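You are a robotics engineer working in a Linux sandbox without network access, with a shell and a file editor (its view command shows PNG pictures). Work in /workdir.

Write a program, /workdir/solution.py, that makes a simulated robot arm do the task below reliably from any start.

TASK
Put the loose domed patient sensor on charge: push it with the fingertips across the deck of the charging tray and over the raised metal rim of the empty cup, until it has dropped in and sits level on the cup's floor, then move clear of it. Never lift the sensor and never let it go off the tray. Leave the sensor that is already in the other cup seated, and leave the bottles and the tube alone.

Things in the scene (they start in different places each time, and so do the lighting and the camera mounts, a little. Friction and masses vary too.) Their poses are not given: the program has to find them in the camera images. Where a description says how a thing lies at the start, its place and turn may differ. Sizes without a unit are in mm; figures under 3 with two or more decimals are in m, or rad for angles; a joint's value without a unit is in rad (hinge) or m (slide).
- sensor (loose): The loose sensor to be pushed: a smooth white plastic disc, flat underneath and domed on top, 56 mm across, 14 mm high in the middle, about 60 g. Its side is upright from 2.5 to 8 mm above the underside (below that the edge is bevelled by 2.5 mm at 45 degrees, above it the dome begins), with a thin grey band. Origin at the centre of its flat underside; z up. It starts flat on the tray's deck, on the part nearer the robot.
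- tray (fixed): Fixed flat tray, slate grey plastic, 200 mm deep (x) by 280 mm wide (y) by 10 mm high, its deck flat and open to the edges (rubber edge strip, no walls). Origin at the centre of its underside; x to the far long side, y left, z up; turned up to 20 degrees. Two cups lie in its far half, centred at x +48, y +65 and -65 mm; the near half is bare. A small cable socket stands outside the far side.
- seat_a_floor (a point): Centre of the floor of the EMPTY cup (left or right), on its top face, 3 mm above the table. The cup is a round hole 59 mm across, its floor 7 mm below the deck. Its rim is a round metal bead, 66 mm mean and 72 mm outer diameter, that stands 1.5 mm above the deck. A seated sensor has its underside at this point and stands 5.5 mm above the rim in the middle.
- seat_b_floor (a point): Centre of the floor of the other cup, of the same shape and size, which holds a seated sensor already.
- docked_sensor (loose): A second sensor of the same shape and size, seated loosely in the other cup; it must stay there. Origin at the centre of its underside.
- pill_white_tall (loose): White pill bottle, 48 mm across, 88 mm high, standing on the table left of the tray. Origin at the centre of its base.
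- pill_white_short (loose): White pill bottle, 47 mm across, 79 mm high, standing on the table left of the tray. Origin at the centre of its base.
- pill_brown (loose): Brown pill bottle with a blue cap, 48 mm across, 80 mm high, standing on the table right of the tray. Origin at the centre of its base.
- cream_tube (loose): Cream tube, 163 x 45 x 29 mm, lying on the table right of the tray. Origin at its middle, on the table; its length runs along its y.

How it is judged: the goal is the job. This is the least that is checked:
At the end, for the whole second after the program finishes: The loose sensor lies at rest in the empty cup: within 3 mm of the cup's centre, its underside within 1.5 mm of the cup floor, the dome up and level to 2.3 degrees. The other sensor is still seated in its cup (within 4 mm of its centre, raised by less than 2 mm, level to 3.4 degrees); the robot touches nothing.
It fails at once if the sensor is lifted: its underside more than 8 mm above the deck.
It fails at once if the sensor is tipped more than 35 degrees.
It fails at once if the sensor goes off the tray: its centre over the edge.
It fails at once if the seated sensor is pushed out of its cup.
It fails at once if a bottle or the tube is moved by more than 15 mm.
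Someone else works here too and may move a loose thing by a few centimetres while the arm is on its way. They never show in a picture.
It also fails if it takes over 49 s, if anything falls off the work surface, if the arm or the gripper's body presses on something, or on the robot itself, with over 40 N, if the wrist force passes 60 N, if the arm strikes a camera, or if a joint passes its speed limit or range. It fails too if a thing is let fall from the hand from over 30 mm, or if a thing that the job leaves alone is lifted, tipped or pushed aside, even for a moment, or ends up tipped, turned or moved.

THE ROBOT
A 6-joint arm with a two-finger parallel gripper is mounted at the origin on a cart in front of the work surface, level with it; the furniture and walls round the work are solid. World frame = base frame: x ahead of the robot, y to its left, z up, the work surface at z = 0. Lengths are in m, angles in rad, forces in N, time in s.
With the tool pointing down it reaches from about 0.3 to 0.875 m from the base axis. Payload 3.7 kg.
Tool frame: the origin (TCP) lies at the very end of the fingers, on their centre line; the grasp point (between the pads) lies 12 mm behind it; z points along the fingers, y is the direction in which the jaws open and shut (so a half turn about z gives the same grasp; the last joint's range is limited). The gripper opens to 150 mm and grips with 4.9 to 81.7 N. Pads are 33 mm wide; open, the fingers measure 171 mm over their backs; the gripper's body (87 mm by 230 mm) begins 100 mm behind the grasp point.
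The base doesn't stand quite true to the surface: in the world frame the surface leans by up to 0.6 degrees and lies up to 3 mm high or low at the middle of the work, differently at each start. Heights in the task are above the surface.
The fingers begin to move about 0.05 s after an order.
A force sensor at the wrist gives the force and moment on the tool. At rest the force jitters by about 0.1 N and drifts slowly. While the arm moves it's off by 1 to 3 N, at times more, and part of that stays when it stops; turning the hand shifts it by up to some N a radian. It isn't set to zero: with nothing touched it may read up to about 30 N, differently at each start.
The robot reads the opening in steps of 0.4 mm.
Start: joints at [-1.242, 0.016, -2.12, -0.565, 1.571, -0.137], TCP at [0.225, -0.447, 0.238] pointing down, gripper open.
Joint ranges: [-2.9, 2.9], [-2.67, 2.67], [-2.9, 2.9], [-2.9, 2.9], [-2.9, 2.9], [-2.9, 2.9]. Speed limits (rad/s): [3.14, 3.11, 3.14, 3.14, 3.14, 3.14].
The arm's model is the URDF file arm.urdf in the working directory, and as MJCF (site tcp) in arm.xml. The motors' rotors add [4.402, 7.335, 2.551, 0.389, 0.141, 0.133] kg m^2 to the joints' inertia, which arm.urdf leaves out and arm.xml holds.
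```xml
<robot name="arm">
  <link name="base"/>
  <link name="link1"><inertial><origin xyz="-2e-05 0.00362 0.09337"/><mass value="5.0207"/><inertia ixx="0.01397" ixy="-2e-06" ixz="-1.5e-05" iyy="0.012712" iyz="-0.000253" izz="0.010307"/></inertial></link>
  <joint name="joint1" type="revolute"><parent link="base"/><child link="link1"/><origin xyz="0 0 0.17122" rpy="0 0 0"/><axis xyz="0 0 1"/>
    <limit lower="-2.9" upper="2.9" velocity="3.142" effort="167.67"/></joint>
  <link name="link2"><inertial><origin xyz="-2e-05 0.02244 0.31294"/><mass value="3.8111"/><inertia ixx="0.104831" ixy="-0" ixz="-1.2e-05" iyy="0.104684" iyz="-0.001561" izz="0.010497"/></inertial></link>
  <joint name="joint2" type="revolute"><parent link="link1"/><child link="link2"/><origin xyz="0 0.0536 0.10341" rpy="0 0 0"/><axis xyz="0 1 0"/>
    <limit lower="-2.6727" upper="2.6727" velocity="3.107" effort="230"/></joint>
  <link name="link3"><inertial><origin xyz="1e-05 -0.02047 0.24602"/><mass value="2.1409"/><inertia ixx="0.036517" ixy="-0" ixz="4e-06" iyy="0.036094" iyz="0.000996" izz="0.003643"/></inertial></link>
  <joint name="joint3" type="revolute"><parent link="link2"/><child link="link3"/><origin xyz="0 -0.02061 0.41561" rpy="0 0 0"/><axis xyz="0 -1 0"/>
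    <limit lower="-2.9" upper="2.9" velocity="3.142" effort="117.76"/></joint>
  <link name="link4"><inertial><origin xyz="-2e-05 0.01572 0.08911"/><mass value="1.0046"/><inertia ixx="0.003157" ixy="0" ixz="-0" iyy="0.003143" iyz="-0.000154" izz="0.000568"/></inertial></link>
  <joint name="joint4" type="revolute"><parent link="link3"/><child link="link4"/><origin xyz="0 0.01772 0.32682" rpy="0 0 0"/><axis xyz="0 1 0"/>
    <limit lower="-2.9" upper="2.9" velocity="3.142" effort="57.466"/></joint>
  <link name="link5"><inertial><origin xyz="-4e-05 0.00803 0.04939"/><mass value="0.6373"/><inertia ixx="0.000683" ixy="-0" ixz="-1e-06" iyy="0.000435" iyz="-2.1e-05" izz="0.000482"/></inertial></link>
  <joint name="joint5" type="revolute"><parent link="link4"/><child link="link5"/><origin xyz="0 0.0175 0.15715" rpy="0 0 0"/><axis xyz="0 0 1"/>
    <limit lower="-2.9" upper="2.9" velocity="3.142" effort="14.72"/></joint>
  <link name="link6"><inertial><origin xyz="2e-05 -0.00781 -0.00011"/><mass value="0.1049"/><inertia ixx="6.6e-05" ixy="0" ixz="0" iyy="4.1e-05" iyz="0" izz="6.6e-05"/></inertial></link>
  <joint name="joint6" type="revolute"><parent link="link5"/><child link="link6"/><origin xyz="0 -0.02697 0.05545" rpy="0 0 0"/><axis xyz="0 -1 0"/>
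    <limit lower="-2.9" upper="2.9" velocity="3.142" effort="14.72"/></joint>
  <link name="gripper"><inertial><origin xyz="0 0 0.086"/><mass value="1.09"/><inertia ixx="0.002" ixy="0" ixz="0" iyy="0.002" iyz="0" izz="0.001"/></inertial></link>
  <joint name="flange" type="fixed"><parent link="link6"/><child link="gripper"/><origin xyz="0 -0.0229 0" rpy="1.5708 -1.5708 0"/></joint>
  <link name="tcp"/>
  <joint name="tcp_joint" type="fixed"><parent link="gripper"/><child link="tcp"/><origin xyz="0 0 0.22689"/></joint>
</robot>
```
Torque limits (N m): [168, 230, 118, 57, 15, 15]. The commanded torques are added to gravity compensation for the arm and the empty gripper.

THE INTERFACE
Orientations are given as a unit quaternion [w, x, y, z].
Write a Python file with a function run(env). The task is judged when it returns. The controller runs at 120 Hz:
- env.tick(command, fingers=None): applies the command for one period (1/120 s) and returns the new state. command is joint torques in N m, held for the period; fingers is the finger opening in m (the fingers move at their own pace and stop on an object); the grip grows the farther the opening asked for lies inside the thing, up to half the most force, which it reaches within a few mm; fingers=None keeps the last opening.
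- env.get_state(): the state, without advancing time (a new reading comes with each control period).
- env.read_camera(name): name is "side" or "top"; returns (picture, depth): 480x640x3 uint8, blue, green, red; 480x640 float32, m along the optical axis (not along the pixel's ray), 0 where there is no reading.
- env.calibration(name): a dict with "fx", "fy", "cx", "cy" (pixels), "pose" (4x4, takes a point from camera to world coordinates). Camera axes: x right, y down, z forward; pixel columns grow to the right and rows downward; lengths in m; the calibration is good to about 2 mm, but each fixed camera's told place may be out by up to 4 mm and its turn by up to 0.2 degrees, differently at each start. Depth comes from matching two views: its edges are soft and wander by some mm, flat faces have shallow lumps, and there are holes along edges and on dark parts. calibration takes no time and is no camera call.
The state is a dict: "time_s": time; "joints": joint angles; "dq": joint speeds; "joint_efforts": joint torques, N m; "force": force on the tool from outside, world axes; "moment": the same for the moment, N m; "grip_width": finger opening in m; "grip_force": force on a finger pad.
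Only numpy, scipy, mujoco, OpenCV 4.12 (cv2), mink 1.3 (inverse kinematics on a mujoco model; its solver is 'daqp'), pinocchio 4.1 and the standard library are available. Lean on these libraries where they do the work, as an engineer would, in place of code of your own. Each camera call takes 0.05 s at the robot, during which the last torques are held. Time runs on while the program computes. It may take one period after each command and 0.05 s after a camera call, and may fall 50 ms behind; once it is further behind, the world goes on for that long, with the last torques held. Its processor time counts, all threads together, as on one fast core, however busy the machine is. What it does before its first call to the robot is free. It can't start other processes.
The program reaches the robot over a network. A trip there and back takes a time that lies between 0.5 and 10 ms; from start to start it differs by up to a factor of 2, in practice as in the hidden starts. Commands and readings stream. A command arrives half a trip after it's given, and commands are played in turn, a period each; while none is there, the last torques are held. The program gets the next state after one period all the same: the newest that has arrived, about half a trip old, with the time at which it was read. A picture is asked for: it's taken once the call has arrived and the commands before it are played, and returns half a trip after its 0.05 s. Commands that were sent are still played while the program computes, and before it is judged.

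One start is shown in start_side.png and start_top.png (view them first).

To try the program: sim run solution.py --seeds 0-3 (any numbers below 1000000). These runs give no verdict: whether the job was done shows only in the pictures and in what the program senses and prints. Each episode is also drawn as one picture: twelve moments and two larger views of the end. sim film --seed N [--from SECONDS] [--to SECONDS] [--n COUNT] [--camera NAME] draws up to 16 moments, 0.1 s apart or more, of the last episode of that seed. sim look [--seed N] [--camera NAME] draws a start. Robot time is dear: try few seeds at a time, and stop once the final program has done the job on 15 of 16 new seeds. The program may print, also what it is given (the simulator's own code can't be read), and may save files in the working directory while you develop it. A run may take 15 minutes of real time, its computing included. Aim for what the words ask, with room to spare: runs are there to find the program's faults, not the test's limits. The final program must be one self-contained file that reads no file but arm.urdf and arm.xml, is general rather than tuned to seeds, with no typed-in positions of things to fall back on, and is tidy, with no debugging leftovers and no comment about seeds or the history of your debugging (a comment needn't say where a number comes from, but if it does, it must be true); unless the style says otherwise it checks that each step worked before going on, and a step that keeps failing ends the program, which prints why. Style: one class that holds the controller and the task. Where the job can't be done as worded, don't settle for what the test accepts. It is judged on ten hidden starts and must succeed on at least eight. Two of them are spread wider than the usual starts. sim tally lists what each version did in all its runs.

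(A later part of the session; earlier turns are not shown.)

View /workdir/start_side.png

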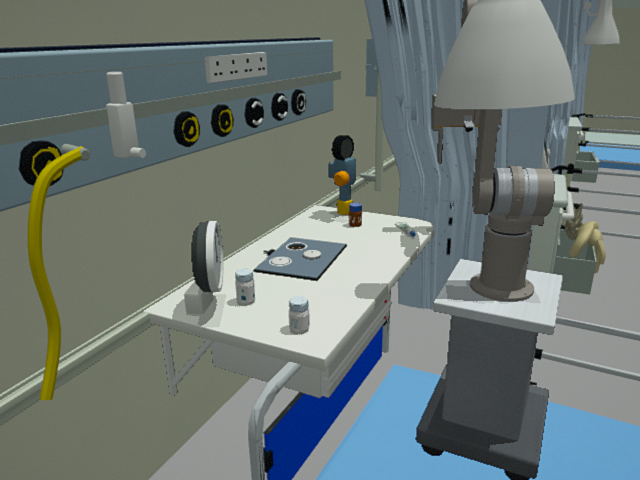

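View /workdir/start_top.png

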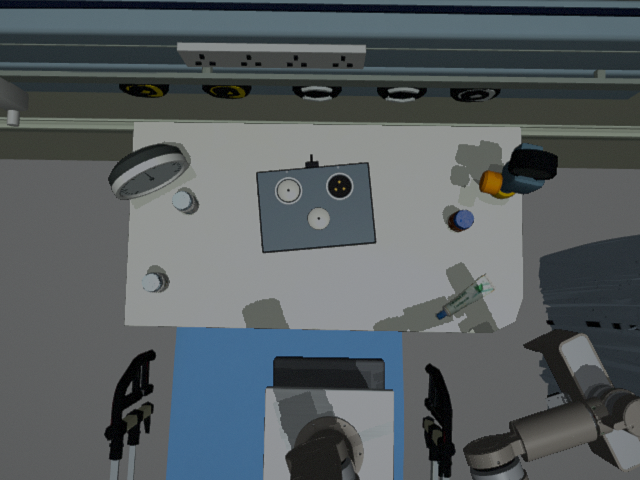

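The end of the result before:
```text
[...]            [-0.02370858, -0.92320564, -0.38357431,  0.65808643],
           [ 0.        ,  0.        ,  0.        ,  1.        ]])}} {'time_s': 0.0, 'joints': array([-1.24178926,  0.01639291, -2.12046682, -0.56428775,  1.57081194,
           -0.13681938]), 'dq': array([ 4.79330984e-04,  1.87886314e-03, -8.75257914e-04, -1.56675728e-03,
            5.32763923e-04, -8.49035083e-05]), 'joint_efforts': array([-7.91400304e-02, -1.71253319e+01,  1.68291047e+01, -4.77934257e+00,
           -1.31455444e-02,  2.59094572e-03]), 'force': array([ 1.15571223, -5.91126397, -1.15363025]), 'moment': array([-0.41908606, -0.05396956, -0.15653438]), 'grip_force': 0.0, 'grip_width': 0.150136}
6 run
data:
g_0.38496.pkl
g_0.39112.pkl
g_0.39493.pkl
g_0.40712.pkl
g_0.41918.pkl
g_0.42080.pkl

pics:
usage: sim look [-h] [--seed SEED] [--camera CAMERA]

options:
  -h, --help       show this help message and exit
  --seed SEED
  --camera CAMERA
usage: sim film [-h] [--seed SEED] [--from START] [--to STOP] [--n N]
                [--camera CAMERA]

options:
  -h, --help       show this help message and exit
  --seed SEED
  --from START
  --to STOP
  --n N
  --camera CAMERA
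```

```bash
cd /workdir; cat > v.py <<'E'
import pickle,glob,cv2,numpy as np
rows=[]
for f in sorted(glob.glob('data/g_*')):
    d=pickle.load(open(f,'rb'));c=d['cal']['top'];im,z=d['top'][0]
    v,u=np.mgrid[:480,:640]
    P=np.stack([(u-c['cx'])/c['fx']*z,(v-c['cy'])/c['fy']*z,z],-1)@c['pose'][:3,:3].T+c['pose'][:3,3]
    h=cv2.applyColorMap(np.clip((P[...,2]+.01)/.04*255,0,255).astype('u1'),cv2.COLORMAP_JET);h[z==0]=0
    s=np.s_[130:280,230:410]
    rows.append(np.hstack([cv2.resize(a[s],None,fx=3,fy=3,interpolation=cv2.INTER_NEAREST) for a in(im,h)]))
cv2.imwrite('v.png',np.hstack([np.vstack(rows[:3]),np.vstack(rows[3:])]))
E
python3 v.py
```

View /workdir/v.png

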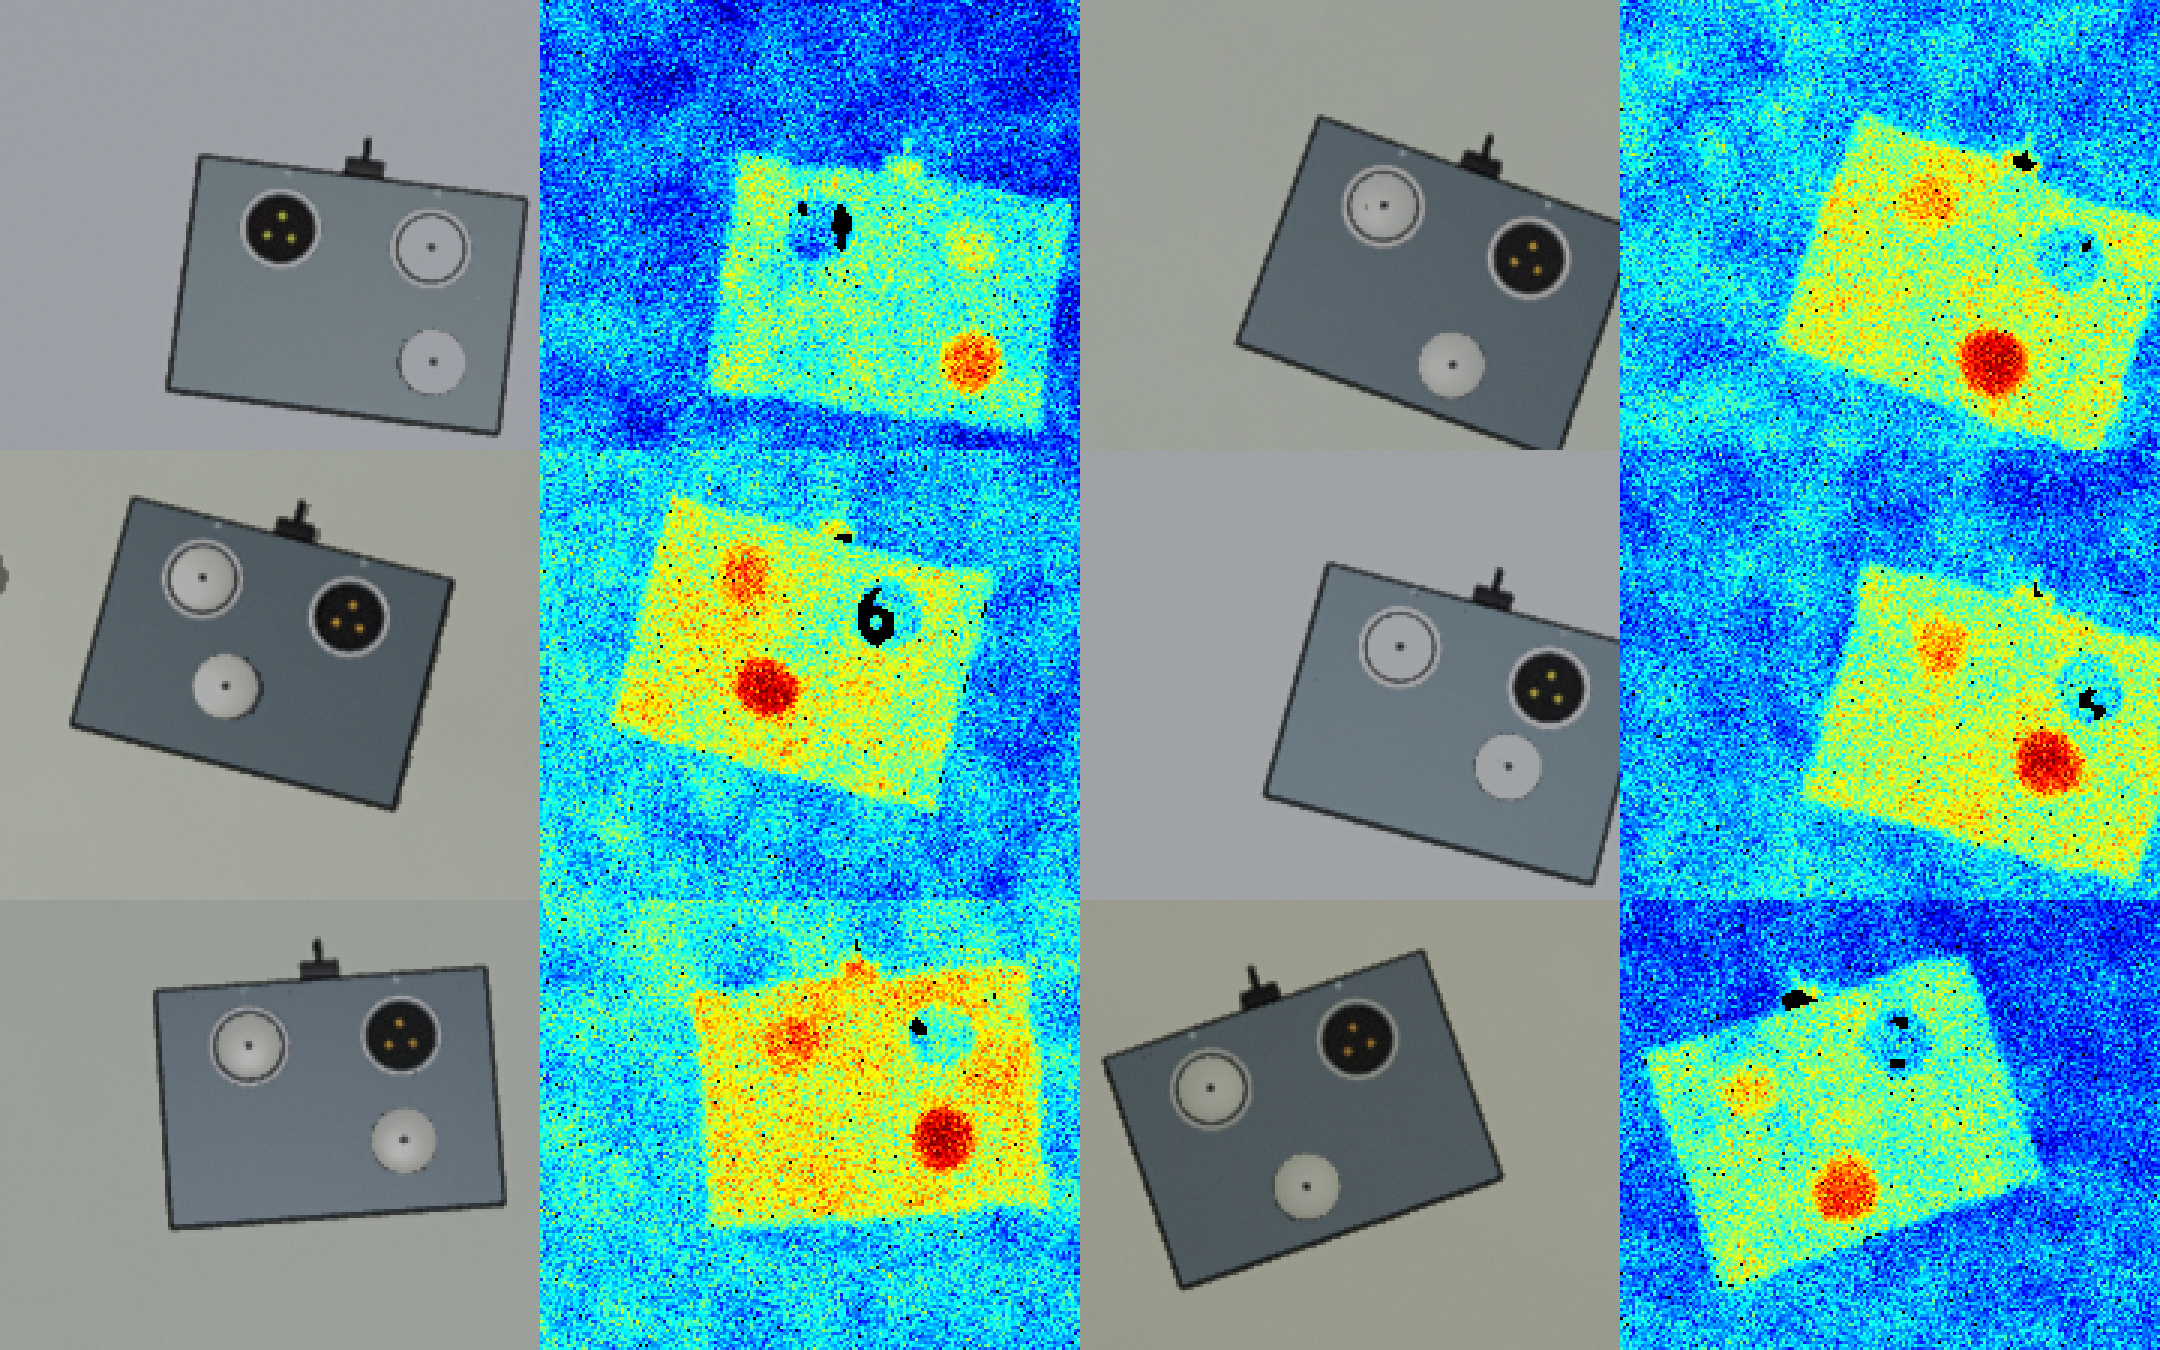

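```bash
cd /workdir; cat > v2.py <<'E'
import pickle,glob,cv2,numpy as np
rows=[]
for f in sorted(glob.glob('data/g_*')):
    d=pickle.load(open(f,'rb'));c=d['cal']['top']
    v,u=np.mgrid[:480,:640];H=[]
    for im,z in d['top']:
        P=np.stack([(u-c['cx'])/c['fx']*z,(v-c['cy'])/c['fy']*z,z],-1)@c['pose'][:3,:3].T+c['pose'][:3,3]
        H.append(np.where(z>0,P[...,2],np.nan))
    s=np.s_[135:300,200:440]
    D=np.nan_to_num(H[0]-H[3])[s].clip(-.01,.01)
    m=(abs(H[3])<.008)&(P[...,0]>.3)
    for i in range(4):
        A=np.c_[P[m][:,:2]-[.55,0],np.ones(m.sum())];k=np.linalg.lstsq(A,P[m][:,2],rcond=None)[0]
        r=H[3]-(P[...,:2]-[.55,0])@k[:2]-k[2];m=(abs(r)<.005)&(P[...,0]>.3)
    print(f,'diff sd',D.std()*1e3,'blurred',cv2.blur(D,(15,15)).std()*1e3,'lumps',cv2.blur(np.nan_to_num(r),(15,15))[140:290,210:222].std()*1e3,'plane',np.degrees(k[:2]),k[2]*1e3,'rgb noise',(d['top'][0][0][s].astype(float)-d['top'][1][0][s]).std())
    rows.append(cv2.resize(d['side'][0][0][190:330,200:420],None,fx=3,fy=3,interpolation=cv2.INTER_CUBIC))
cv2.imwrite('v.png',np.hstack([np.vstack(rows[:3]),np.vstack(rows[3:])]))
E
python3 v2.py
```

View /workdir/v.png

```text
data/g_0.38496.pkl diff sd 4.386235868408887 blurred 0.899185513282317 lumps 0.984303634817092 plane [-0.09747338  0.44487831] -1.2319627497472643 rgb noise 1.048797335538556
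data/g_0.39112.pkl diff sd 4.334005725429544 blurred 0.8282992130985469 lumps 3.0789463026400825 plane [0.13385815 0.45163247] 2.6582216358143036 rgb noise 1.1349687135844098
data/g_0.39493.pkl diff sd 4.354568196442758 blurred 0.8873695874532828 lumps 1.320988385160753 plane [0.4869577  0.04408223] 4.242161786234642 rgb noise 1.0848551362468442
data/g_0.40712.pkl diff sd 4.272095436855314 blurred 0.8418287196991263 lumps 3.111419686680774 plane [-0.05391722  0.29781455] 2.3161925437730027 rgb noise 1.1235986975744756
data/g_0.41918.pkl diff sd 4.30223212864476 blurred 1.0108489078656953 lumps 0.9970984602889706 plane [-0.46267098 -0.1134928 ] 2.1673210183179603 rgb noise 1.0452430859831543
data/g_0.42080.pkl diff sd 4.278292605274193 blurred 0.961677575063805 lumps 0.9212533215053067 plane [-0.5676916   0.09064661] -0.14482081855801757 rgb noise 1.1701556375822764
```

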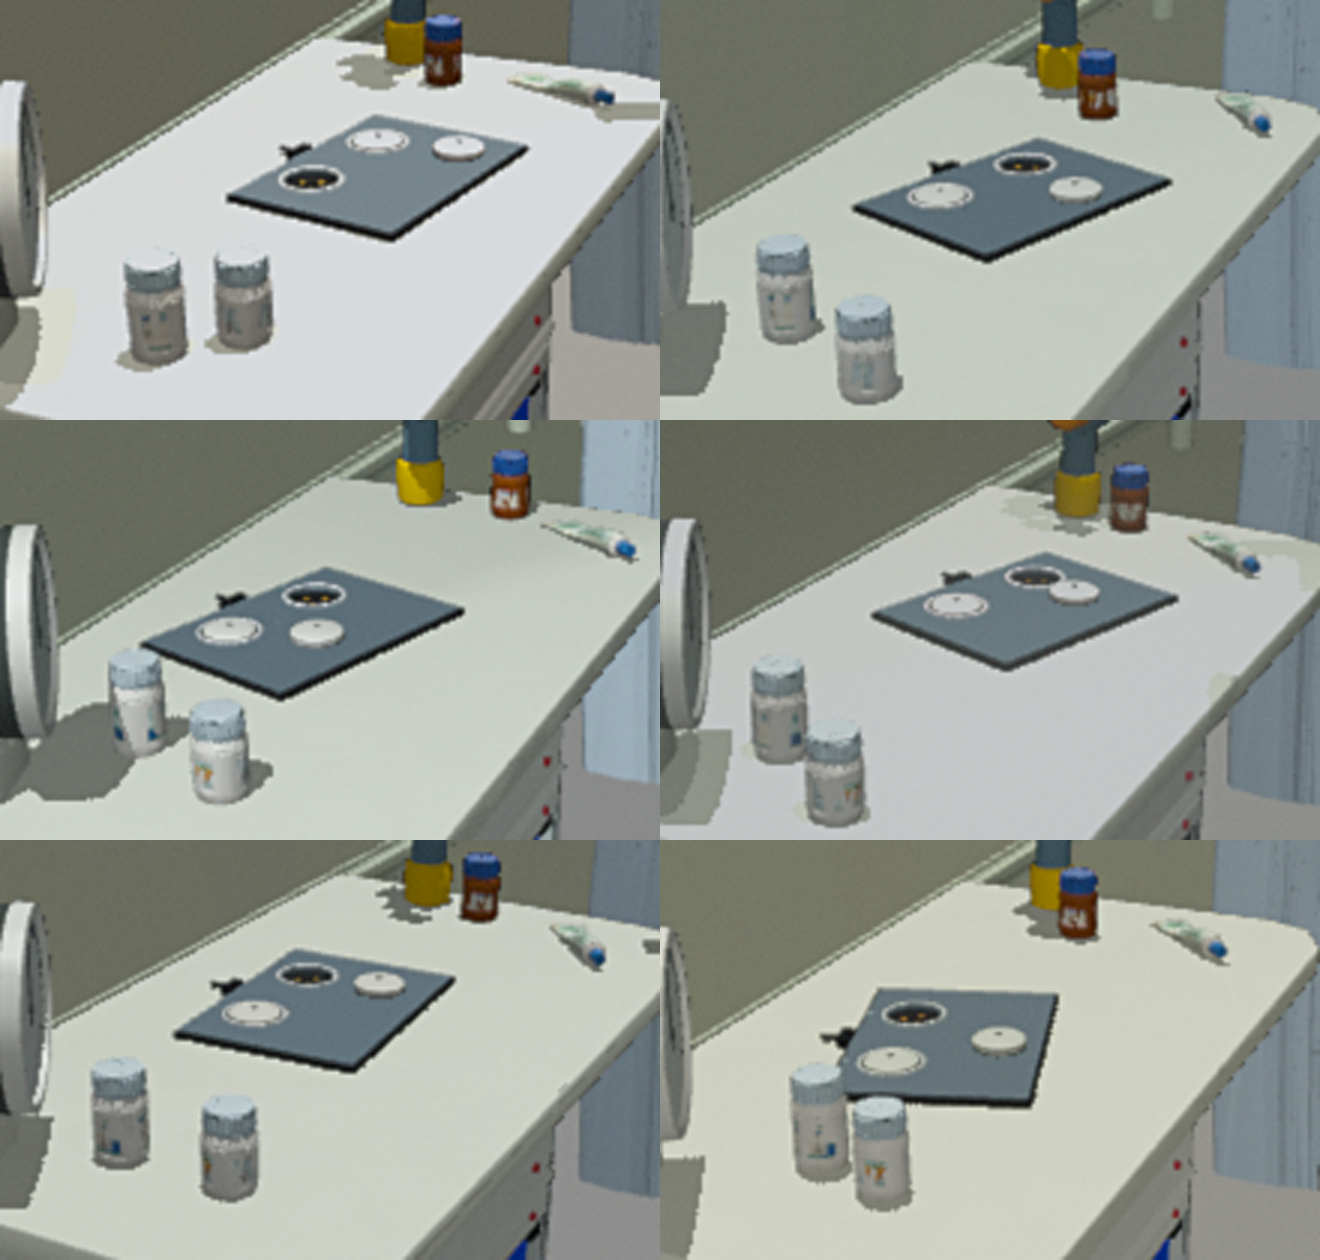

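```bash
cd /workdir; cat > solution.py <<'E'
"""Push the loose patient sensor across the charging tray into the empty cup.

The two fingertips, held a little apart, form a notch that centres the round sensor while it is
pushed. The deck's height is found by touch. The first push stops short of the rim; where the
camera then sees the sensor tells how far the camera is off, so the last push is aimed precisely.
Hand poses are [x, y, z, heading], with the tool pointing down.
"""
import cv2
import mink
import mujoco
import numpy as np
from scipy.optimize import least_squares

DT = 1 / 120
TIME_LIMIT = 49.0

# The things, in m.
TRAY_HALF = np.array([0.100, 0.140])
TRAY_HEIGHT = 0.010
CUPS_ON_TRAY = np.array([[0.048, 0.065], [0.048, -0.065]])
RIM_MEAN_RADIUS = 0.033
RIM_RADIUS = 0.036
CUP_DEPTH = 0.007
SENSOR_RADIUS = 0.028
SENSOR_HEIGHT = 0.014
SHOULDER_HEIGHT = 0.008

# The hand. LEAD is how far the pushed sensor's centre runs ahead of the TCP.
PAD_HALF_WIDTH = 0.0165
FINGER_THICKNESS = 0.0105
PUSH_OPENING = 0.032
LEAD = PAD_HALF_WIDTH + np.sqrt(SENSOR_RADIUS ** 2 - (PUSH_OPENING / 2) ** 2)

# Heights of the fingertips above the deck.
PUSH_HEIGHT = 0.0035
HOVER_HEIGHT = 0.045
LOOK_HEIGHT = 0.100

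RUN_UP = 0.018          # gap behind the sensor at which the fingers come down
STAGE_DISTANCE = 0.066  # from the cup's centre to a sensor waiting just outside the rim
CONTACT_FORCE = 4.0
BLOCKED_FORCE = 12.0
SERVO_RATE = np.array([24.0, 24.0, 24.0, 28.0, 30.0, 30.0])  # rad/s
PIXEL = 0.001           # size of a pixel in the rectified views


class StepFailed(Exception):
    """A step of the task did not work; the message says why."""


def unit(angle):
    return np.array([np.cos(angle), np.sin(angle)])


def rotation(angle):
    return np.column_stack([unit(angle), unit(angle + np.pi / 2)])


def length(vectors):
    return np.linalg.norm(vectors, axis=-1)


class SensorDocker:
    """The arm's controller, the perception and the task."""

    def __init__(self, env):
        cv2.setNumThreads(1)
        self.model = mujoco.MjModel.from_xml_path("arm.xml")
        self.model.opt.gravity[:] = 0  # the robot compensates gravity itself
        self.data = mujoco.MjData(self.model)
        self.ik = mink.Configuration(self.model)
        self.ik_task = mink.FrameTask("tcp", "site", position_cost=1.0, orientation_cost=0.3)

        self.env = env
        self.cameras = {name: env.calibration(name) for name in ("top", "side")}
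        self.state = env.get_state()
        self.ik.update(np.array(self.state["joints"]))
        self.target = self.hand_pose()
        self.speed_ref = np.zeros(6)
        self.error_sum = np.zeros(6)
        self.force = np.array(self.state["force"])
        self.opening = None
        # Heading, seen from the base, at which the last joint is in the middle of its range.
        self.wrist_centre = self.target[3] - self.ik.q[0] + self.ik.q[5]

        self.deck_plane = None     # z = a x + b y + c, as the top camera sees it
        self.offset = np.zeros(3)  # from the top camera's coordinates to the arm's
        self.tray_centre = self.tray_axes = self.cup = self.other_cup = None
        self.sensor = self.side_view = None

    # ------------------------------------------------------------------ control

    def hand_pose(self):
        self.data.qpos[:] = self.state["joints"]
        mujoco.mj_kinematics(self.model, self.data)
        tcp = self.data.site("tcp")
        return np.r_[tcp.xpos, np.arctan2(tcp.xmat[3], tcp.xmat[0])]

    def servo(self, pose):
        """Track a hand pose for one period: inverse kinematics, then computed-torque PID."""
        self.target = pose
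        down = mink.SO3.from_z_radians(pose[3]) @ mink.SO3.from_x_radians(np.pi)
        self.ik_task.set_target(mink.SE3.from_rotation_and_translation(down, pose[:3]))
        speed = mink.solve_ik(self.ik, [self.ik_task], DT, "daqp", damping=1e-9)
        error = self.ik.q - self.speed_ref * DT - self.state["joints"]  # readings arrive late
        self.error_sum = np.clip(self.error_sum + error * DT, -0.002, 0.002)
        acceleration = ((speed - self.speed_ref) / DT
                        + 1.6 * SERVO_RATE * (self.speed_ref - self.state["dq"])
                        + SERVO_RATE ** 2 * (error + 5.0 * self.error_sum))
        self.data.qpos[:] = self.ik.q
        self.data.qvel[:] = speed
        self.data.qacc[:] = acceleration
        mujoco.mj_inverse(self.model, self.data)
        self.ik.integrate_inplace(speed, DT)
        self.speed_ref = speed
        self.state = self.env.tick(self.data.qfrc_inverse.copy(), self.opening)
        self.force += 0.4 * (self.state["force"] - self.force)

    def hold(self, seconds):
        for _ in range(round(seconds / DT)):
            self.servo(self.target)

    def move(self, goal):
        """Move through free space on a straight, minimum-jerk path."""
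        start, change = self.target, goal - self.target
        seconds = max(0.3, 2.1 * np.sqrt(length(change[:3])), 0.95 * abs(change[3]),
                      0.8 * np.sqrt(abs(change[3])))
        for s in np.linspace(0, 1, round(seconds / DT) + 1)[1:]:
            self.servo(start + change * s ** 3 * (10 - 15 * s + 6 * s ** 2))

    def guarded_move(self, goal, speed, force_limit):
        """Move straight at a steady speed. Return False if stopped by a contact force."""
        start, change = self.target, goal - self.target
        ramp = np.hanning(26)
        steps = np.convolve(np.ones(1 + int(length(change[:3]) / speed / DT)), ramp)
        unloaded = self.force.copy()
        for s in np.cumsum(steps) / steps.sum():
            self.servo(start + change * s)
            if length(self.force - unloaded) > force_limit:
                return False
        return True

    def pose_over(self, point, height, heading):
        """The hand pose at a height above a point of the deck that the top camera sees."""
        position = np.r_[point, self.deck_z(point) + height] + self.offset
        neutral = self.wrist_centre + np.arctan2(point[1], point[0])
        return np.r_[position, neutral + (heading - neutral + np.pi / 2) % np.pi - np.pi / 2]

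    def rise(self):
        """Go straight up until the fingertips are clear of everything on the tray."""
        goal = self.target.copy()
        goal[2] = self.deck_z(goal[:2]) + self.offset[2] + HOVER_HEIGHT
        if goal[2] > self.target[2] + 0.002:
            self.move(goal)

    # --------------------------------------------------------------- perception

    def deck_z(self, point):
        return point @ self.deck_plane[:2] + self.deck_plane[2]

    def on_tray(self, points):
        """Points in the tray's frame."""
        return (points - self.tray_centre) @ self.tray_axes

    def capture(self, name, count=1):
        """Mean log brightness and mean depth. Red sets white apart best from the slate deck."""
        frames = []
        for _ in range(count):
            frames.append(self.env.read_camera(name))
            self.hold(3 * DT)
        red = np.mean([picture[..., 2] for picture, _ in frames], axis=0, dtype=np.float32)
        depths = np.array([depth for _, depth in frames])
        return np.log(red + 10), depths.sum(0) / np.maximum((depths > 0).sum(0), 1)

    def cloud(self, depth):
        """The world point of each pixel of the top camera."""
        c = self.cameras["top"]
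        v, u = np.indices(depth.shape)
        points = np.dstack([(u - c["cx"]) / c["fx"] * depth, (v - c["cy"]) / c["fy"] * depth, depth])
        return cv2.transform(points, np.asarray(c["pose"])[:3])

    def sample(self, name, image, points, height):
        """An image's values at a 2D array of points that lie at a height above the deck."""
        c = self.cameras[name]
        world = np.dstack([points, self.deck_z(points) + height])
        seen = cv2.transform(world, np.linalg.inv(c["pose"])[:3])
        pixels = seen[..., :2] / seen[..., 2:] * [c["fx"], c["fy"]] + [c["cx"], c["cy"]]
        return cv2.remap(image, pixels.astype(np.float32), None, cv2.INTER_CUBIC)

    def grid(self, centre, half_size, step=PIXEL):
        """A 2D array of points round a centre, lined up with the tray."""
        nx, ny = np.round(np.broadcast_to(half_size, 2) / step).astype(int)
        return centre + np.dstack(np.mgrid[-nx:nx + 1, -ny:ny + 1]) * step @ self.tray_axes.T

    @staticmethod
    def fit_table(cloud):
        """Plane through the depth points of the work surface."""
        points = cloud[::4, ::4].reshape(-1, 3)
        points = points[(points[:, 0] > 0.25) & (np.abs(points[:, 2]) < 0.025)]
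        terms = np.c_[points[:, :2], np.ones(len(points))]
        plane = np.array([0, 0, np.median(points[:, 2])])
        for band in (0.008, 0.005, 0.004, 0.004):
            near = np.abs(terms @ plane - points[:, 2]) < band
            plane = np.linalg.lstsq(terms[near], points[near, 2], rcond=None)[0]
        return plane

    def fit_rim(self, image, centre):
        """Centre of the bright ring near a first guess."""
        rays = unit(np.linspace(0, 2 * np.pi, 60, endpoint=False)).T
        for reach, step in ((0.010, 0.001), (0.0012, 0.00015)):
            centres = self.grid(centre, reach, step).reshape(-1, 1, 2)
            inside, ring, outside = (
                self.sample("top", image, centres + rays * (RIM_MEAN_RADIUS + shift), 0.001)
                for shift in (-0.0045, 0, 0.0045))
            centre = centres[np.argmax((2 * ring - inside - outside).mean(1)), 0]
        return centre

    def find_tray(self):
        """Find the tray as a raised rectangle in the depth, then its two rims in the picture."""
        image, depth = self.capture("top", 3)
        cloud = self.cloud(depth)
        self.deck_plane = self.fit_table(cloud) + [0, 0, TRAY_HEIGHT]
        self.hold(0.05)
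        height = cv2.medianBlur((cloud[..., 2] - self.deck_z(cloud[..., :2])).astype(np.float32), 5)
        raised = ((height > -TRAY_HEIGHT / 2) & (height < 0.025)).astype(np.uint8)
        raised = cv2.morphologyEx(raised, cv2.MORPH_OPEN, np.ones((3, 3), np.uint8))
        for outline in cv2.findContours(raised, cv2.RETR_EXTERNAL, cv2.CHAIN_APPROX_SIMPLE)[0]:
            if cv2.contourArea(outline) < 4000:
                continue
            region = cv2.drawContours(np.zeros_like(raised), [outline], 0, 1, cv2.FILLED)
            region = cv2.morphologyEx(  # trims off the cable socket
                region, cv2.MORPH_OPEN, cv2.getStructuringElement(cv2.MORPH_ELLIPSE, (25, 25)))
            points = cloud[(region > 0) & (np.abs(cloud[..., 2]) < 0.05)][:, :2]
            centre, size, degrees = cv2.minAreaRect(points.astype(np.float32))
            if np.abs(np.sort(size) - 2 * TRAY_HALF).max() < 0.025:
                break
        else:
            raise StepFailed("the top camera shows nothing of the tray's size")
        self.tray_centre = np.array(centre)
        self.tray_axes = rotation(np.radians((degrees + 45) % 90 - 45))

        cups = []
        for guess in self.tray_centre + CUPS_ON_TRAY @ self.tray_axes.T:
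            self.hold(0.05)
            cups.append(self.fit_rim(np.exp(image), guess))
        across = cups[0] - cups[1]
        if abs(length(across) - length(CUPS_ON_TRAY[0] - CUPS_ON_TRAY[1])) > 0.003:
            raise StepFailed("the two rims were not found where the tray has them")
        self.tray_axes = rotation(np.arctan2(-across[0], across[1]))
        self.tray_centre = np.mean(cups - CUPS_ON_TRAY @ self.tray_axes.T, axis=0)
        shades = [np.median(self.sample("top", image, self.grid(cup, 0.016), 0)) for cup in cups]
        if abs(shades[0] - shades[1]) < 0.4:
            raise StepFailed("cannot tell which cup is empty")
        self.cup, self.other_cup = (cups[i] for i in np.argsort(shades))

    def find_sensor(self):
        """Find the loose sensor: a bright disc with a dark dot on the top of its dome."""
        image, _ = self.capture("top", 2)
        margin = 33
        points = self.grid(self.tray_centre, TRAY_HALF + margin * PIXEL)
        view = self.sample("top", image, points, SENSOR_HEIGHT)
        radius = np.hypot(*np.mgrid[-margin:margin + 1, -margin:margin + 1]) * PIXEL
        disc = cv2.matchTemplate(view, (radius < SENSOR_RADIUS).astype(np.float32), cv2.TM_CCOEFF_NORMED)
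        ring = cv2.circle(np.zeros((13, 13), np.uint8), (6, 6), 6, 1)
        inner = np.s_[margin:-margin, margin:-margin]
        dot = cv2.GaussianBlur(cv2.erode(view, ring) - view, None, 1.0)[inner]
        points = points[inner]
        likely = (dot > 0.1) & (disc > 0.25) & (length(points - self.other_cup) > RIM_RADIUS)
        if not likely.any():
            raise StepFailed("the loose sensor is not to be seen on the tray")
        self.hold(0.05)
        self.dot = points[likely][np.argmax((disc + dot)[likely])]
        self.sensor = self.fit_outline(image, self.dot)
        self.side_view = self.view_from_side()

    def fit_outline(self, image, centre):
        """Centre of the circle through the sensor's bright-to-dark edge."""
        sunk = CUP_DEPTH if length(centre - self.cup) < 0.005 else 0
        rays = unit(np.linspace(0, 2 * np.pi, 72, endpoint=False)).T
        radii = SENSOR_RADIUS + np.linspace(-0.004, 0.004, 41)
        profiles = self.sample("top", np.exp(image), centre + rays[:, None] * radii[:, None], SHOULDER_HEIGHT - sunk)
        slopes = np.gradient(cv2.blur(profiles, (5, 1)), axis=1)
        edge = centre + rays * radii[slopes.argmin(1), None]
        fit = least_squares(lambda c: length(edge - c[:2]) - c[2], np.r_[centre, SENSOR_RADIUS],
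                            loss="cauchy", f_scale=0.0005, x_scale=0.001, max_nfev=15)
        return fit.x[:2]

    def view_from_side(self):
        """The deck round the sensor from the side camera, which sees under the hand."""
        image, _ = self.capture("side")
        return self.sample("side", image, self.grid(self.sensor, 0.090, 2 * PIXEL), SHOULDER_HEIGHT)

    def sensor_stayed(self):
        """Whether the sensor still lies where it was last seen."""
        trim = 27
        match = cv2.matchTemplate(self.view_from_side(), self.side_view[trim:-trim, trim:-trim],
                                  cv2.TM_CCOEFF_NORMED)
        _, best, _, place = cv2.minMaxLoc(match)
        return best < 0.6 or length(np.array(place) - trim) * 2 * PIXEL < 0.007

    def sensor_seated(self):
        """Whether the sensor is centred in the cup and sunk as deep as a seated one."""
        if length(self.sensor - self.cup) > 0.0022:
            return False
        cloud = self.cloud(self.capture("top", 5)[1])
        self.hold(0.05)
        height = cloud[..., 2] - self.deck_z(cloud[..., :2])
        radius = length(cloud[..., :2] - self.cup)
        proud = np.median(height[radius < 0.018]) - np.median(height[np.abs(radius - 0.042) < 0.005])
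        self.proud = proud
        return proud < SENSOR_HEIGHT - CUP_DEPTH + 0.002

    # ----------------------------------------------------------------- planning

    def clearance(self, starts, ends, into_cup):
        """For straight pushes, the least room left to the tray's edge and to the rims."""
        starts, ends = np.broadcast_arrays(starts, ends)
        ahead = (ends - starts) / np.maximum(length(ends - starts), 1e-9)[..., None]
        sideways = ahead @ rotation(np.pi / 2) * (PUSH_OPENING + FINGER_THICKNESS) / 2
        path = np.linspace(starts, ends, 12)[1:]
        hand = np.linspace(starts - ahead * (LEAD + RUN_UP + PAD_HALF_WIDTH),
                           ends - ahead * (LEAD - PAD_HALF_WIDTH), 14)
        fingers = np.concatenate([hand + sideways, hand - sideways])
        room = [(TRAY_HALF - np.abs(self.on_tray(ends))).min(-1) - SENSOR_RADIUS,
                length(path - self.other_cup).min(0) - RIM_RADIUS - SENSOR_RADIUS,
                length(fingers - self.other_cup).min(0) - RIM_RADIUS - FINGER_THICKNESS / 2]
        if not into_cup:
            touches_rim = length(path - self.cup).min(0) < STAGE_DISTANCE - 0.004
            room.append(np.where(touches_rim, -0.005, np.inf))
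        return np.min(room, axis=0)

    def staging_point(self):
        """A point a good push away from the sensor, with a clear run from there into the cup."""
        rays = unit(np.radians(np.arange(0, 360, 4))).T
        points = self.cup + np.concatenate([rays * (STAGE_DISTANCE + extra) for extra in (0, 0.02, 0.05, 0.09)])
        room = np.minimum(self.clearance(self.sensor, points, False), self.clearance(points, self.cup, True))
        push = length(points - self.sensor)
        cost = (push + 1.5 * length(points - self.cup)
                + 20 * np.maximum(0.012 - room, 0) + 10 * np.maximum(0.025 - push, 0))
        return points[np.argmin(cost)]

    # --------------------------------------------------------------------- task

    def retry(self, step, tries=3):
        for tries_left in reversed(range(tries)):
            try:
                return step()
            except StepFailed:
                if not tries_left:
                    raise

    def look(self):
        """Draw the hand back out of the top camera's view of the tray and find the sensor."""
        self.rise()
        point = np.array([max(0.31, min(self.sensor[0], self.cup[0]) - 0.17), self.tray_centre[1]])
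        self.move(self.pose_over(point, LOOK_HEIGHT, 0))
        self.hold(0.1)
        self.retry(self.find_sensor)

    def touch_deck(self):
        """Measure the deck's height with shut fingers, on a bare spot well away from the sensor."""
        spots = self.grid(self.tray_centre, TRAY_HALF - 0.030, 0.010).reshape(-1, 2)
        spots = spots[np.minimum(length(spots - self.cup), length(spots - self.other_cup)) > 0.070]
        spot = spots[np.argmin(length(spots - self.cup) + 10 * np.maximum(0.10 - length(spots - self.sensor), 0))]
        self.opening = 0.002
        above = self.pose_over(spot, 0.018, 0)
        if self.target[2] > above[2] + LOOK_HEIGHT:  # stay high while passing the bottles
            self.move(above + [0, 0, LOOK_HEIGHT, 0])
        self.move(above)
        self.hold(0.15)
        touched = not self.guarded_move(self.pose_over(spot, -0.012, 0), 0.012, CONTACT_FORCE)
        self.hold(0.05)
        error = self.hand_pose()[2] - self.deck_z(spot)
        self.rise()
        self.opening = PUSH_OPENING
        self.look()
        if not touched or abs(error) > 0.010 or length(self.sensor - spot) < 0.055:
            raise StepFailed("the fingertips did not find the bare deck where the camera shows it")
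        self.offset[2] = error

    def push(self, goal, speed):
        """Push the sensor straight to a point, then look. Return whether the stroke was completed."""
        heading = np.arctan2(*(goal - self.sensor)[::-1])
        ahead = unit(heading)
        behind = self.sensor - ahead * (LEAD + RUN_UP)
        self.move(self.pose_over(behind, HOVER_HEIGHT, heading))
        self.hold(0.1)
        completed = False
        low = self.target - [0, 0, HOVER_HEIGHT - PUSH_HEIGHT, 0]
        end = np.r_[self.pose_over(goal - ahead * LEAD, PUSH_HEIGHT, heading)[:3], low[3]]
        if not self.sensor_stayed():
            print("The sensor has been moved; looking again.")
        elif not self.guarded_move(low, 0.05, 1.5 * CONTACT_FORCE):
            print("The fingers met something on the way down; looking again.")
        else:
            completed = self.guarded_move(end, speed, BLOCKED_FORCE)
            if completed:
                self.hold(0.15)
            else:
                print("The push was blocked; backing off.")
            self.move(self.target - np.r_[0.008 * ahead, 0, 0])
        self.look()
        return completed

    def dock(self):
        """Stage the sensor at the rim and push it in, going by what each look shows."""
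        aligned = False
        while not self.sensor_seated():
            if self.state["time_s"] > TIME_LIMIT - 9:
                raise StepFailed("the sensor is not seated and there is no time for another push")
            on_rim = length(self.sensor - self.cup) < STAGE_DISTANCE - 0.010
            if on_rim or (aligned and self.clearance(self.sensor, self.cup, True) > 0.003):
                self.push(self.cup, 0.03)
                continue
            goal = self.staging_point()
            if self.push(goal, 0.06) and length(goal - self.sensor) < 0.014:
                self.offset[:2] += goal - self.sensor
                aligned = True

    def run(self):
        try:
            self.retry(self.find_tray)
            self.retry(self.find_sensor)
            self.retry(self.touch_deck)
            self.dock()
            print("The sensor is seated and the hand is clear.")
        except StepFailed as reason:
            print(f"Stopped: {reason}.")


def run(env):
    SensorDocker(env).run()
E
cat > off.py <<'E'
import pickle,glob,time,numpy as np,solution as S
np.set_printoptions(precision=2,suppress=True)
class E:
    def __init__(s,d):s.d=d;s.i=0
    def calibration(s,n):return s.d['cal'][n]
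    def get_state(s):return s.d['st']
    def tick(s,*a):return s.d['st']
    def read_camera(s,n):s.i+=1;return s.d[n][s.i%len(s.d[n])]
if __name__=='__main__':
  for f in sorted(glob.glob('data/g_*')):
    r=S.SensorDocker(E(pickle.load(open(f,'rb'))));r.hold=lambda s:0
    t=time.process_time();r.find_tray();t1=time.process_time();r.find_sensor();t2=time.process_time();g=r.staging_point();t3=time.process_time()
    print(r.tray_centre*1e3,S.length(r.cup-r.other_cup)*1e3,r.on_tray(r.cup)*1e3,r.on_tray(r.sensor)*1e3,(r.dot-r.sensor)*1e3,r.on_tray(g)*1e3,np.diff([t,t1,t2,t3])*1e3)
  print(r.target,r.wrist_centre)
  t=time.process_time();r.move(r.pose_over(r.sensor,.05,0));print(r.ik.q,r.target,time.process_time()-t)
  r.move(r.pose_over(r.sensor,.05,1));print(r.ik.q)
  r.move(r.pose_over(np.array([.31,0]),.1,0));print(r.ik.q)
E
OMP_NUM_THREADS=1 python3 off.py
```

```text
[527.62 -42.44] 129.6445910942682 [48.   64.82] [-48.91 -78.16] [-0.06  0.17] [ 4.48 15.2 ] [53.67 17.9   1.21]
[600.85  32.21] 129.8611277480679 [ 48.   -64.93] [-37.27  21.68] [-0.89 -0.45] [  0.23 -19.39] [33.8  14.39  1.1 ]
[600.17 -22.61] 129.453128583283 [ 48.   -64.73] [-42.38 -60.  ] [-0.68  0.96] [-18.   -65.45] [28.65 14.47  1.06]
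[545.57 -32.14] 130.06622351709922 [ 48.   -65.03] [-59.01 -33.36] [-0.21 -0.6 ] [-15.3  -46.36] [23.53 14.32  1.1 ]
[559.54 -75.  ] 129.61543118008754 [ 48.   -64.81] [-25.98 -48.32] [0.08 0.32] [ -8.57 -30.8 ] [23.06 14.74  1.13]
[571.28  58.52] 129.8654014739877 [ 48.   -64.93] [-55.83  15.79] [-0.23  0.15] [ -4.01 -24.3 ] [23.94 14.68  1.13]
[ 0.22 -0.45  0.24 -1.11] -3.4541224670781023e-06
[-0.02  0.47 -2.33 -1.23  1.57 -0.02] [0.51 0.06 0.06 0.  ] 0.03535356300000003
[-0.02  0.47 -2.33 -1.23  1.57 -1.02]
[-0.22 -0.1  -2.83 -1.16  1.57 -0.22]
```

```bash
cd /workdir; python3 - <<'E'
s=open('solution.py').read()
s=s.replace('''        # Heading, seen from the base, at which the last joint is in the middle of its range.
        self.wrist_centre = self.target[3] - self.ik.q[0] + self.ik.q[5]
''','')
s=s.replace("neutral = self.wrist_centre + np.arctan2(point[1], point[0])","neutral = np.arctan2(point[1], point[0])  # the last joint is near mid-range at this heading")
s=s.replace("max(0.31,","max(0.34,").replace("LOOK_HEIGHT = 0.100","LOOK_HEIGHT = 0.110")
open('solution.py','w').write(s)
E
cat > devtail.py <<'E'

import pickle
np.set_printoptions(precision=2,suppress=True)
class Dev(SensorDocker):
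    def __init__(s,env):
        s.log=[];s.ims=[];super().__init__(env)
    def servo(s,p):
        super().servo(p);st=s.state
        s.log.append(np.r_[st['time_s'],p,s.hand_pose(),st['force'],s.ik.q,st['joints'],s.speed_ref,s.data.qfrc_inverse,st['grip_width']])
    def capture(s,n,c=1):
        r=super().capture(n,c);s.ims.append((s.state['time_s'],n,r));return r
    def find_sensor(s):
        super().find_sensor();print('%.1f'%s.state['time_s'],'sensor',s.on_tray(s.sensor)*1e3,'to cup',(s.sensor-s.cup)*1e3,'dot',(getattr(s,'dot',s.sensor)-s.sensor)*1e3,'off',s.offset*1e3)
    def push(s,g,v):
        a=(g-s.sensor)/length(g-s.sensor);r=super().push(g,v);e=s.sensor-g
        print('  push',r,'hdg %.0f'%np.degrees(np.arctan2(a[1],a[0])),'err along/lat',np.array([e@a,e@[-a[1],a[0]]])*1e3);return r
def run(env):
    d=Dev(env)
    try:d.run()
    finally:
        k='%.5f'%d.cameras['top']['pose'][0][3];print(k,'tray',d.tray_centre*1e3,'proud',getattr(d,'proud',0)*1e3)
        pickle.dump(dict(log=np.array(d.log),ims=d.ims,**{a:getattr(d,a) for a in 'cameras deck_plane offset tray_centre tray_axes cup other_cup sensor'.split()}),open(f'data/r_{k}.pkl','wb'))
E
cat solution.py devtail.py > dev.py; sim run dev.py --seeds 0; ls pics
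```

```text
seed 0: stopped at 0.24 s: joint 4 passed its speed limit (0.24 s)
  peaks (forces smoothed over 0.04 s; joint_speed as a share of its limit): {'wrist_N': 5.39, 'joint_speed': 1.2}
  printed:
    Traceback (most recent call last):
      File "/workdir/dev.py", line 449, in run
        try:d.run()
            ~~~~~^^
      File "/workdir/dev.py", line 420, in run
        self.retry(self.find_tray)
        ~~~~~~~~~~^^^^^^^^^^^^^^^^
      File "/workdir/dev.py", line 345, in retry
        return step()
      File "/workdir/dev.py", line 218, in find_tray
        image, depth = self.capture("top", 3)
                       ~~~~~~~~~~~~^^^^^^^^^^
      File "/workdir/dev.py", line 441, in capture
        r=super().capture(n,c);s.ims.append((s.state['time_s'],n,r));return r
      File "/workdir/dev.py", line 167, in capture
        frames.append(self.env.read_camera(name))
                      ~~~~~~~~~~~~~~~~~~~~^^^^^^
    Over: ended
    
    During handling of the above exception, another exception occurred:
    
    Traceback (most recent call last):
      File "/workdir/dev.py", line 451, in run
        k='%.5f'%d.cameras['top']['pose'][0][3];print(k,'tray',d.tray_centre*1e3,'proud',getattr(d,'proud',0)*1e3)
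                                                               ~~~~~~~~~~~~~^~~~
    TypeError: unsupported operand type(s) for *: 'NoneType' and 'float'
1 run
```

```bash
cd /workdir; python3 - <<'E'
s=open('solution.py').read()
s=s.replace('''        self.speed_ref = np.zeros(6)
''','''        self.ik.integrate_inplace(self.joint_speed_to(self.target), DT)
        self.speed_ref = np.zeros(6)
        self.steady_torque = np.zeros(6)
''')
s=s.replace('''    def servo(self, pose):
        """Track a hand pose for one period: inverse kinematics, then computed-torque PID."""
        self.target = pose
''','''    def joint_speed_to(self, pose):
        """The joint speeds that take the reference posture to a hand pose in one period."""
''')
s=s.replace('''        speed = mink.solve_ik(self.ik, [self.ik_task], DT, "daqp", damping=1e-9)
''','''        return mink.solve_ik(self.ik, [self.ik_task], DT, "daqp", damping=1e-9)

    def servo(self, pose):
        """Track a hand pose for one period with computed-torque PID control."""
        self.target = pose
        speed = self.joint_speed_to(pose)
''')
s=s.replace('''        self.force += 0.4''','''        self.steady_torque += 0.1 * (self.data.qfrc_inverse - self.steady_torque)
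        self.force += 0.4''')
s=s.replace('''            frames.append(self.env.read_camera(name))
            self.hold(3 * DT)
''','''            self.rest()
            frames.append(self.env.read_camera(name))
            self.state = self.env.get_state()
        self.rest()
''')
s=s.replace('''    def move(self, goal):''','''    def rest(self):
        """Hold still, then leave a torque that is safe to keep during a picture or a computation."""
        self.hold(0.04)
        self.state = self.env.tick(self.steady_torque.copy())

    def move(self, goal):''')
a,b=s.split("# ----------------------------------------------------------------- planning")
s=a.replace("self.hold(0.05)","self.rest()")+"# ----------------------------------------------------------------- planning"+b
s=s.replace("            self.retry(self.find_tray)","            self.hold(0.3)\n            self.retry(self.find_tray)")
s=s.replace("        self.hold(0.1)\n","        self.hold(0.25)\n")
s=s.replace("0.1 * (self.data.qfrc","0.15 * (self.data.qfrc")
open('solution.py','w').write(s)
E
cat solution.py devtail.py > dev.py; sim run dev.py --seeds 0; ls pics
```

```text
seed 0: ran (23.28 s)
  peaks (forces smoothed over 0.04 s; joint_speed as a share of its limit): {'wrist_N': 11.84, 'joint_speed': 0.62}
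  printed:
    1.4 sensor [-59.08 -33.36] to cup [-90.28  65.73] dot [-0.14 -0.63] off [0. 0. 0.]
    7.6 sensor [-59.06 -33.34] to cup [-90.26  65.74] dot [-0.16 -0.64] off [0. 0. 0.]
    13.5 sensor [-14.11 -44.57] to cup [-51.67  40.11] dot [-0.04 -0.44] off [0.   0.   0.18]
      push True hdg -36 err along/lat [0.62 2.08]
    21.3 sensor [ 47.18 -64.91] to cup [-0.72  0.43] dot [-1.14  0.31] off [-1.73 -1.31  0.18]
      push True hdg -38 err along/lat [-0.83 -0.11]
    The sensor is seated and the hand is clear.
    0.40712 tray [545.6  -32.23] proud 5.75769616755719
seed 0 drawn, picture: /workdir/pics/film_8_0.png
1 run
film_8_0.png
```

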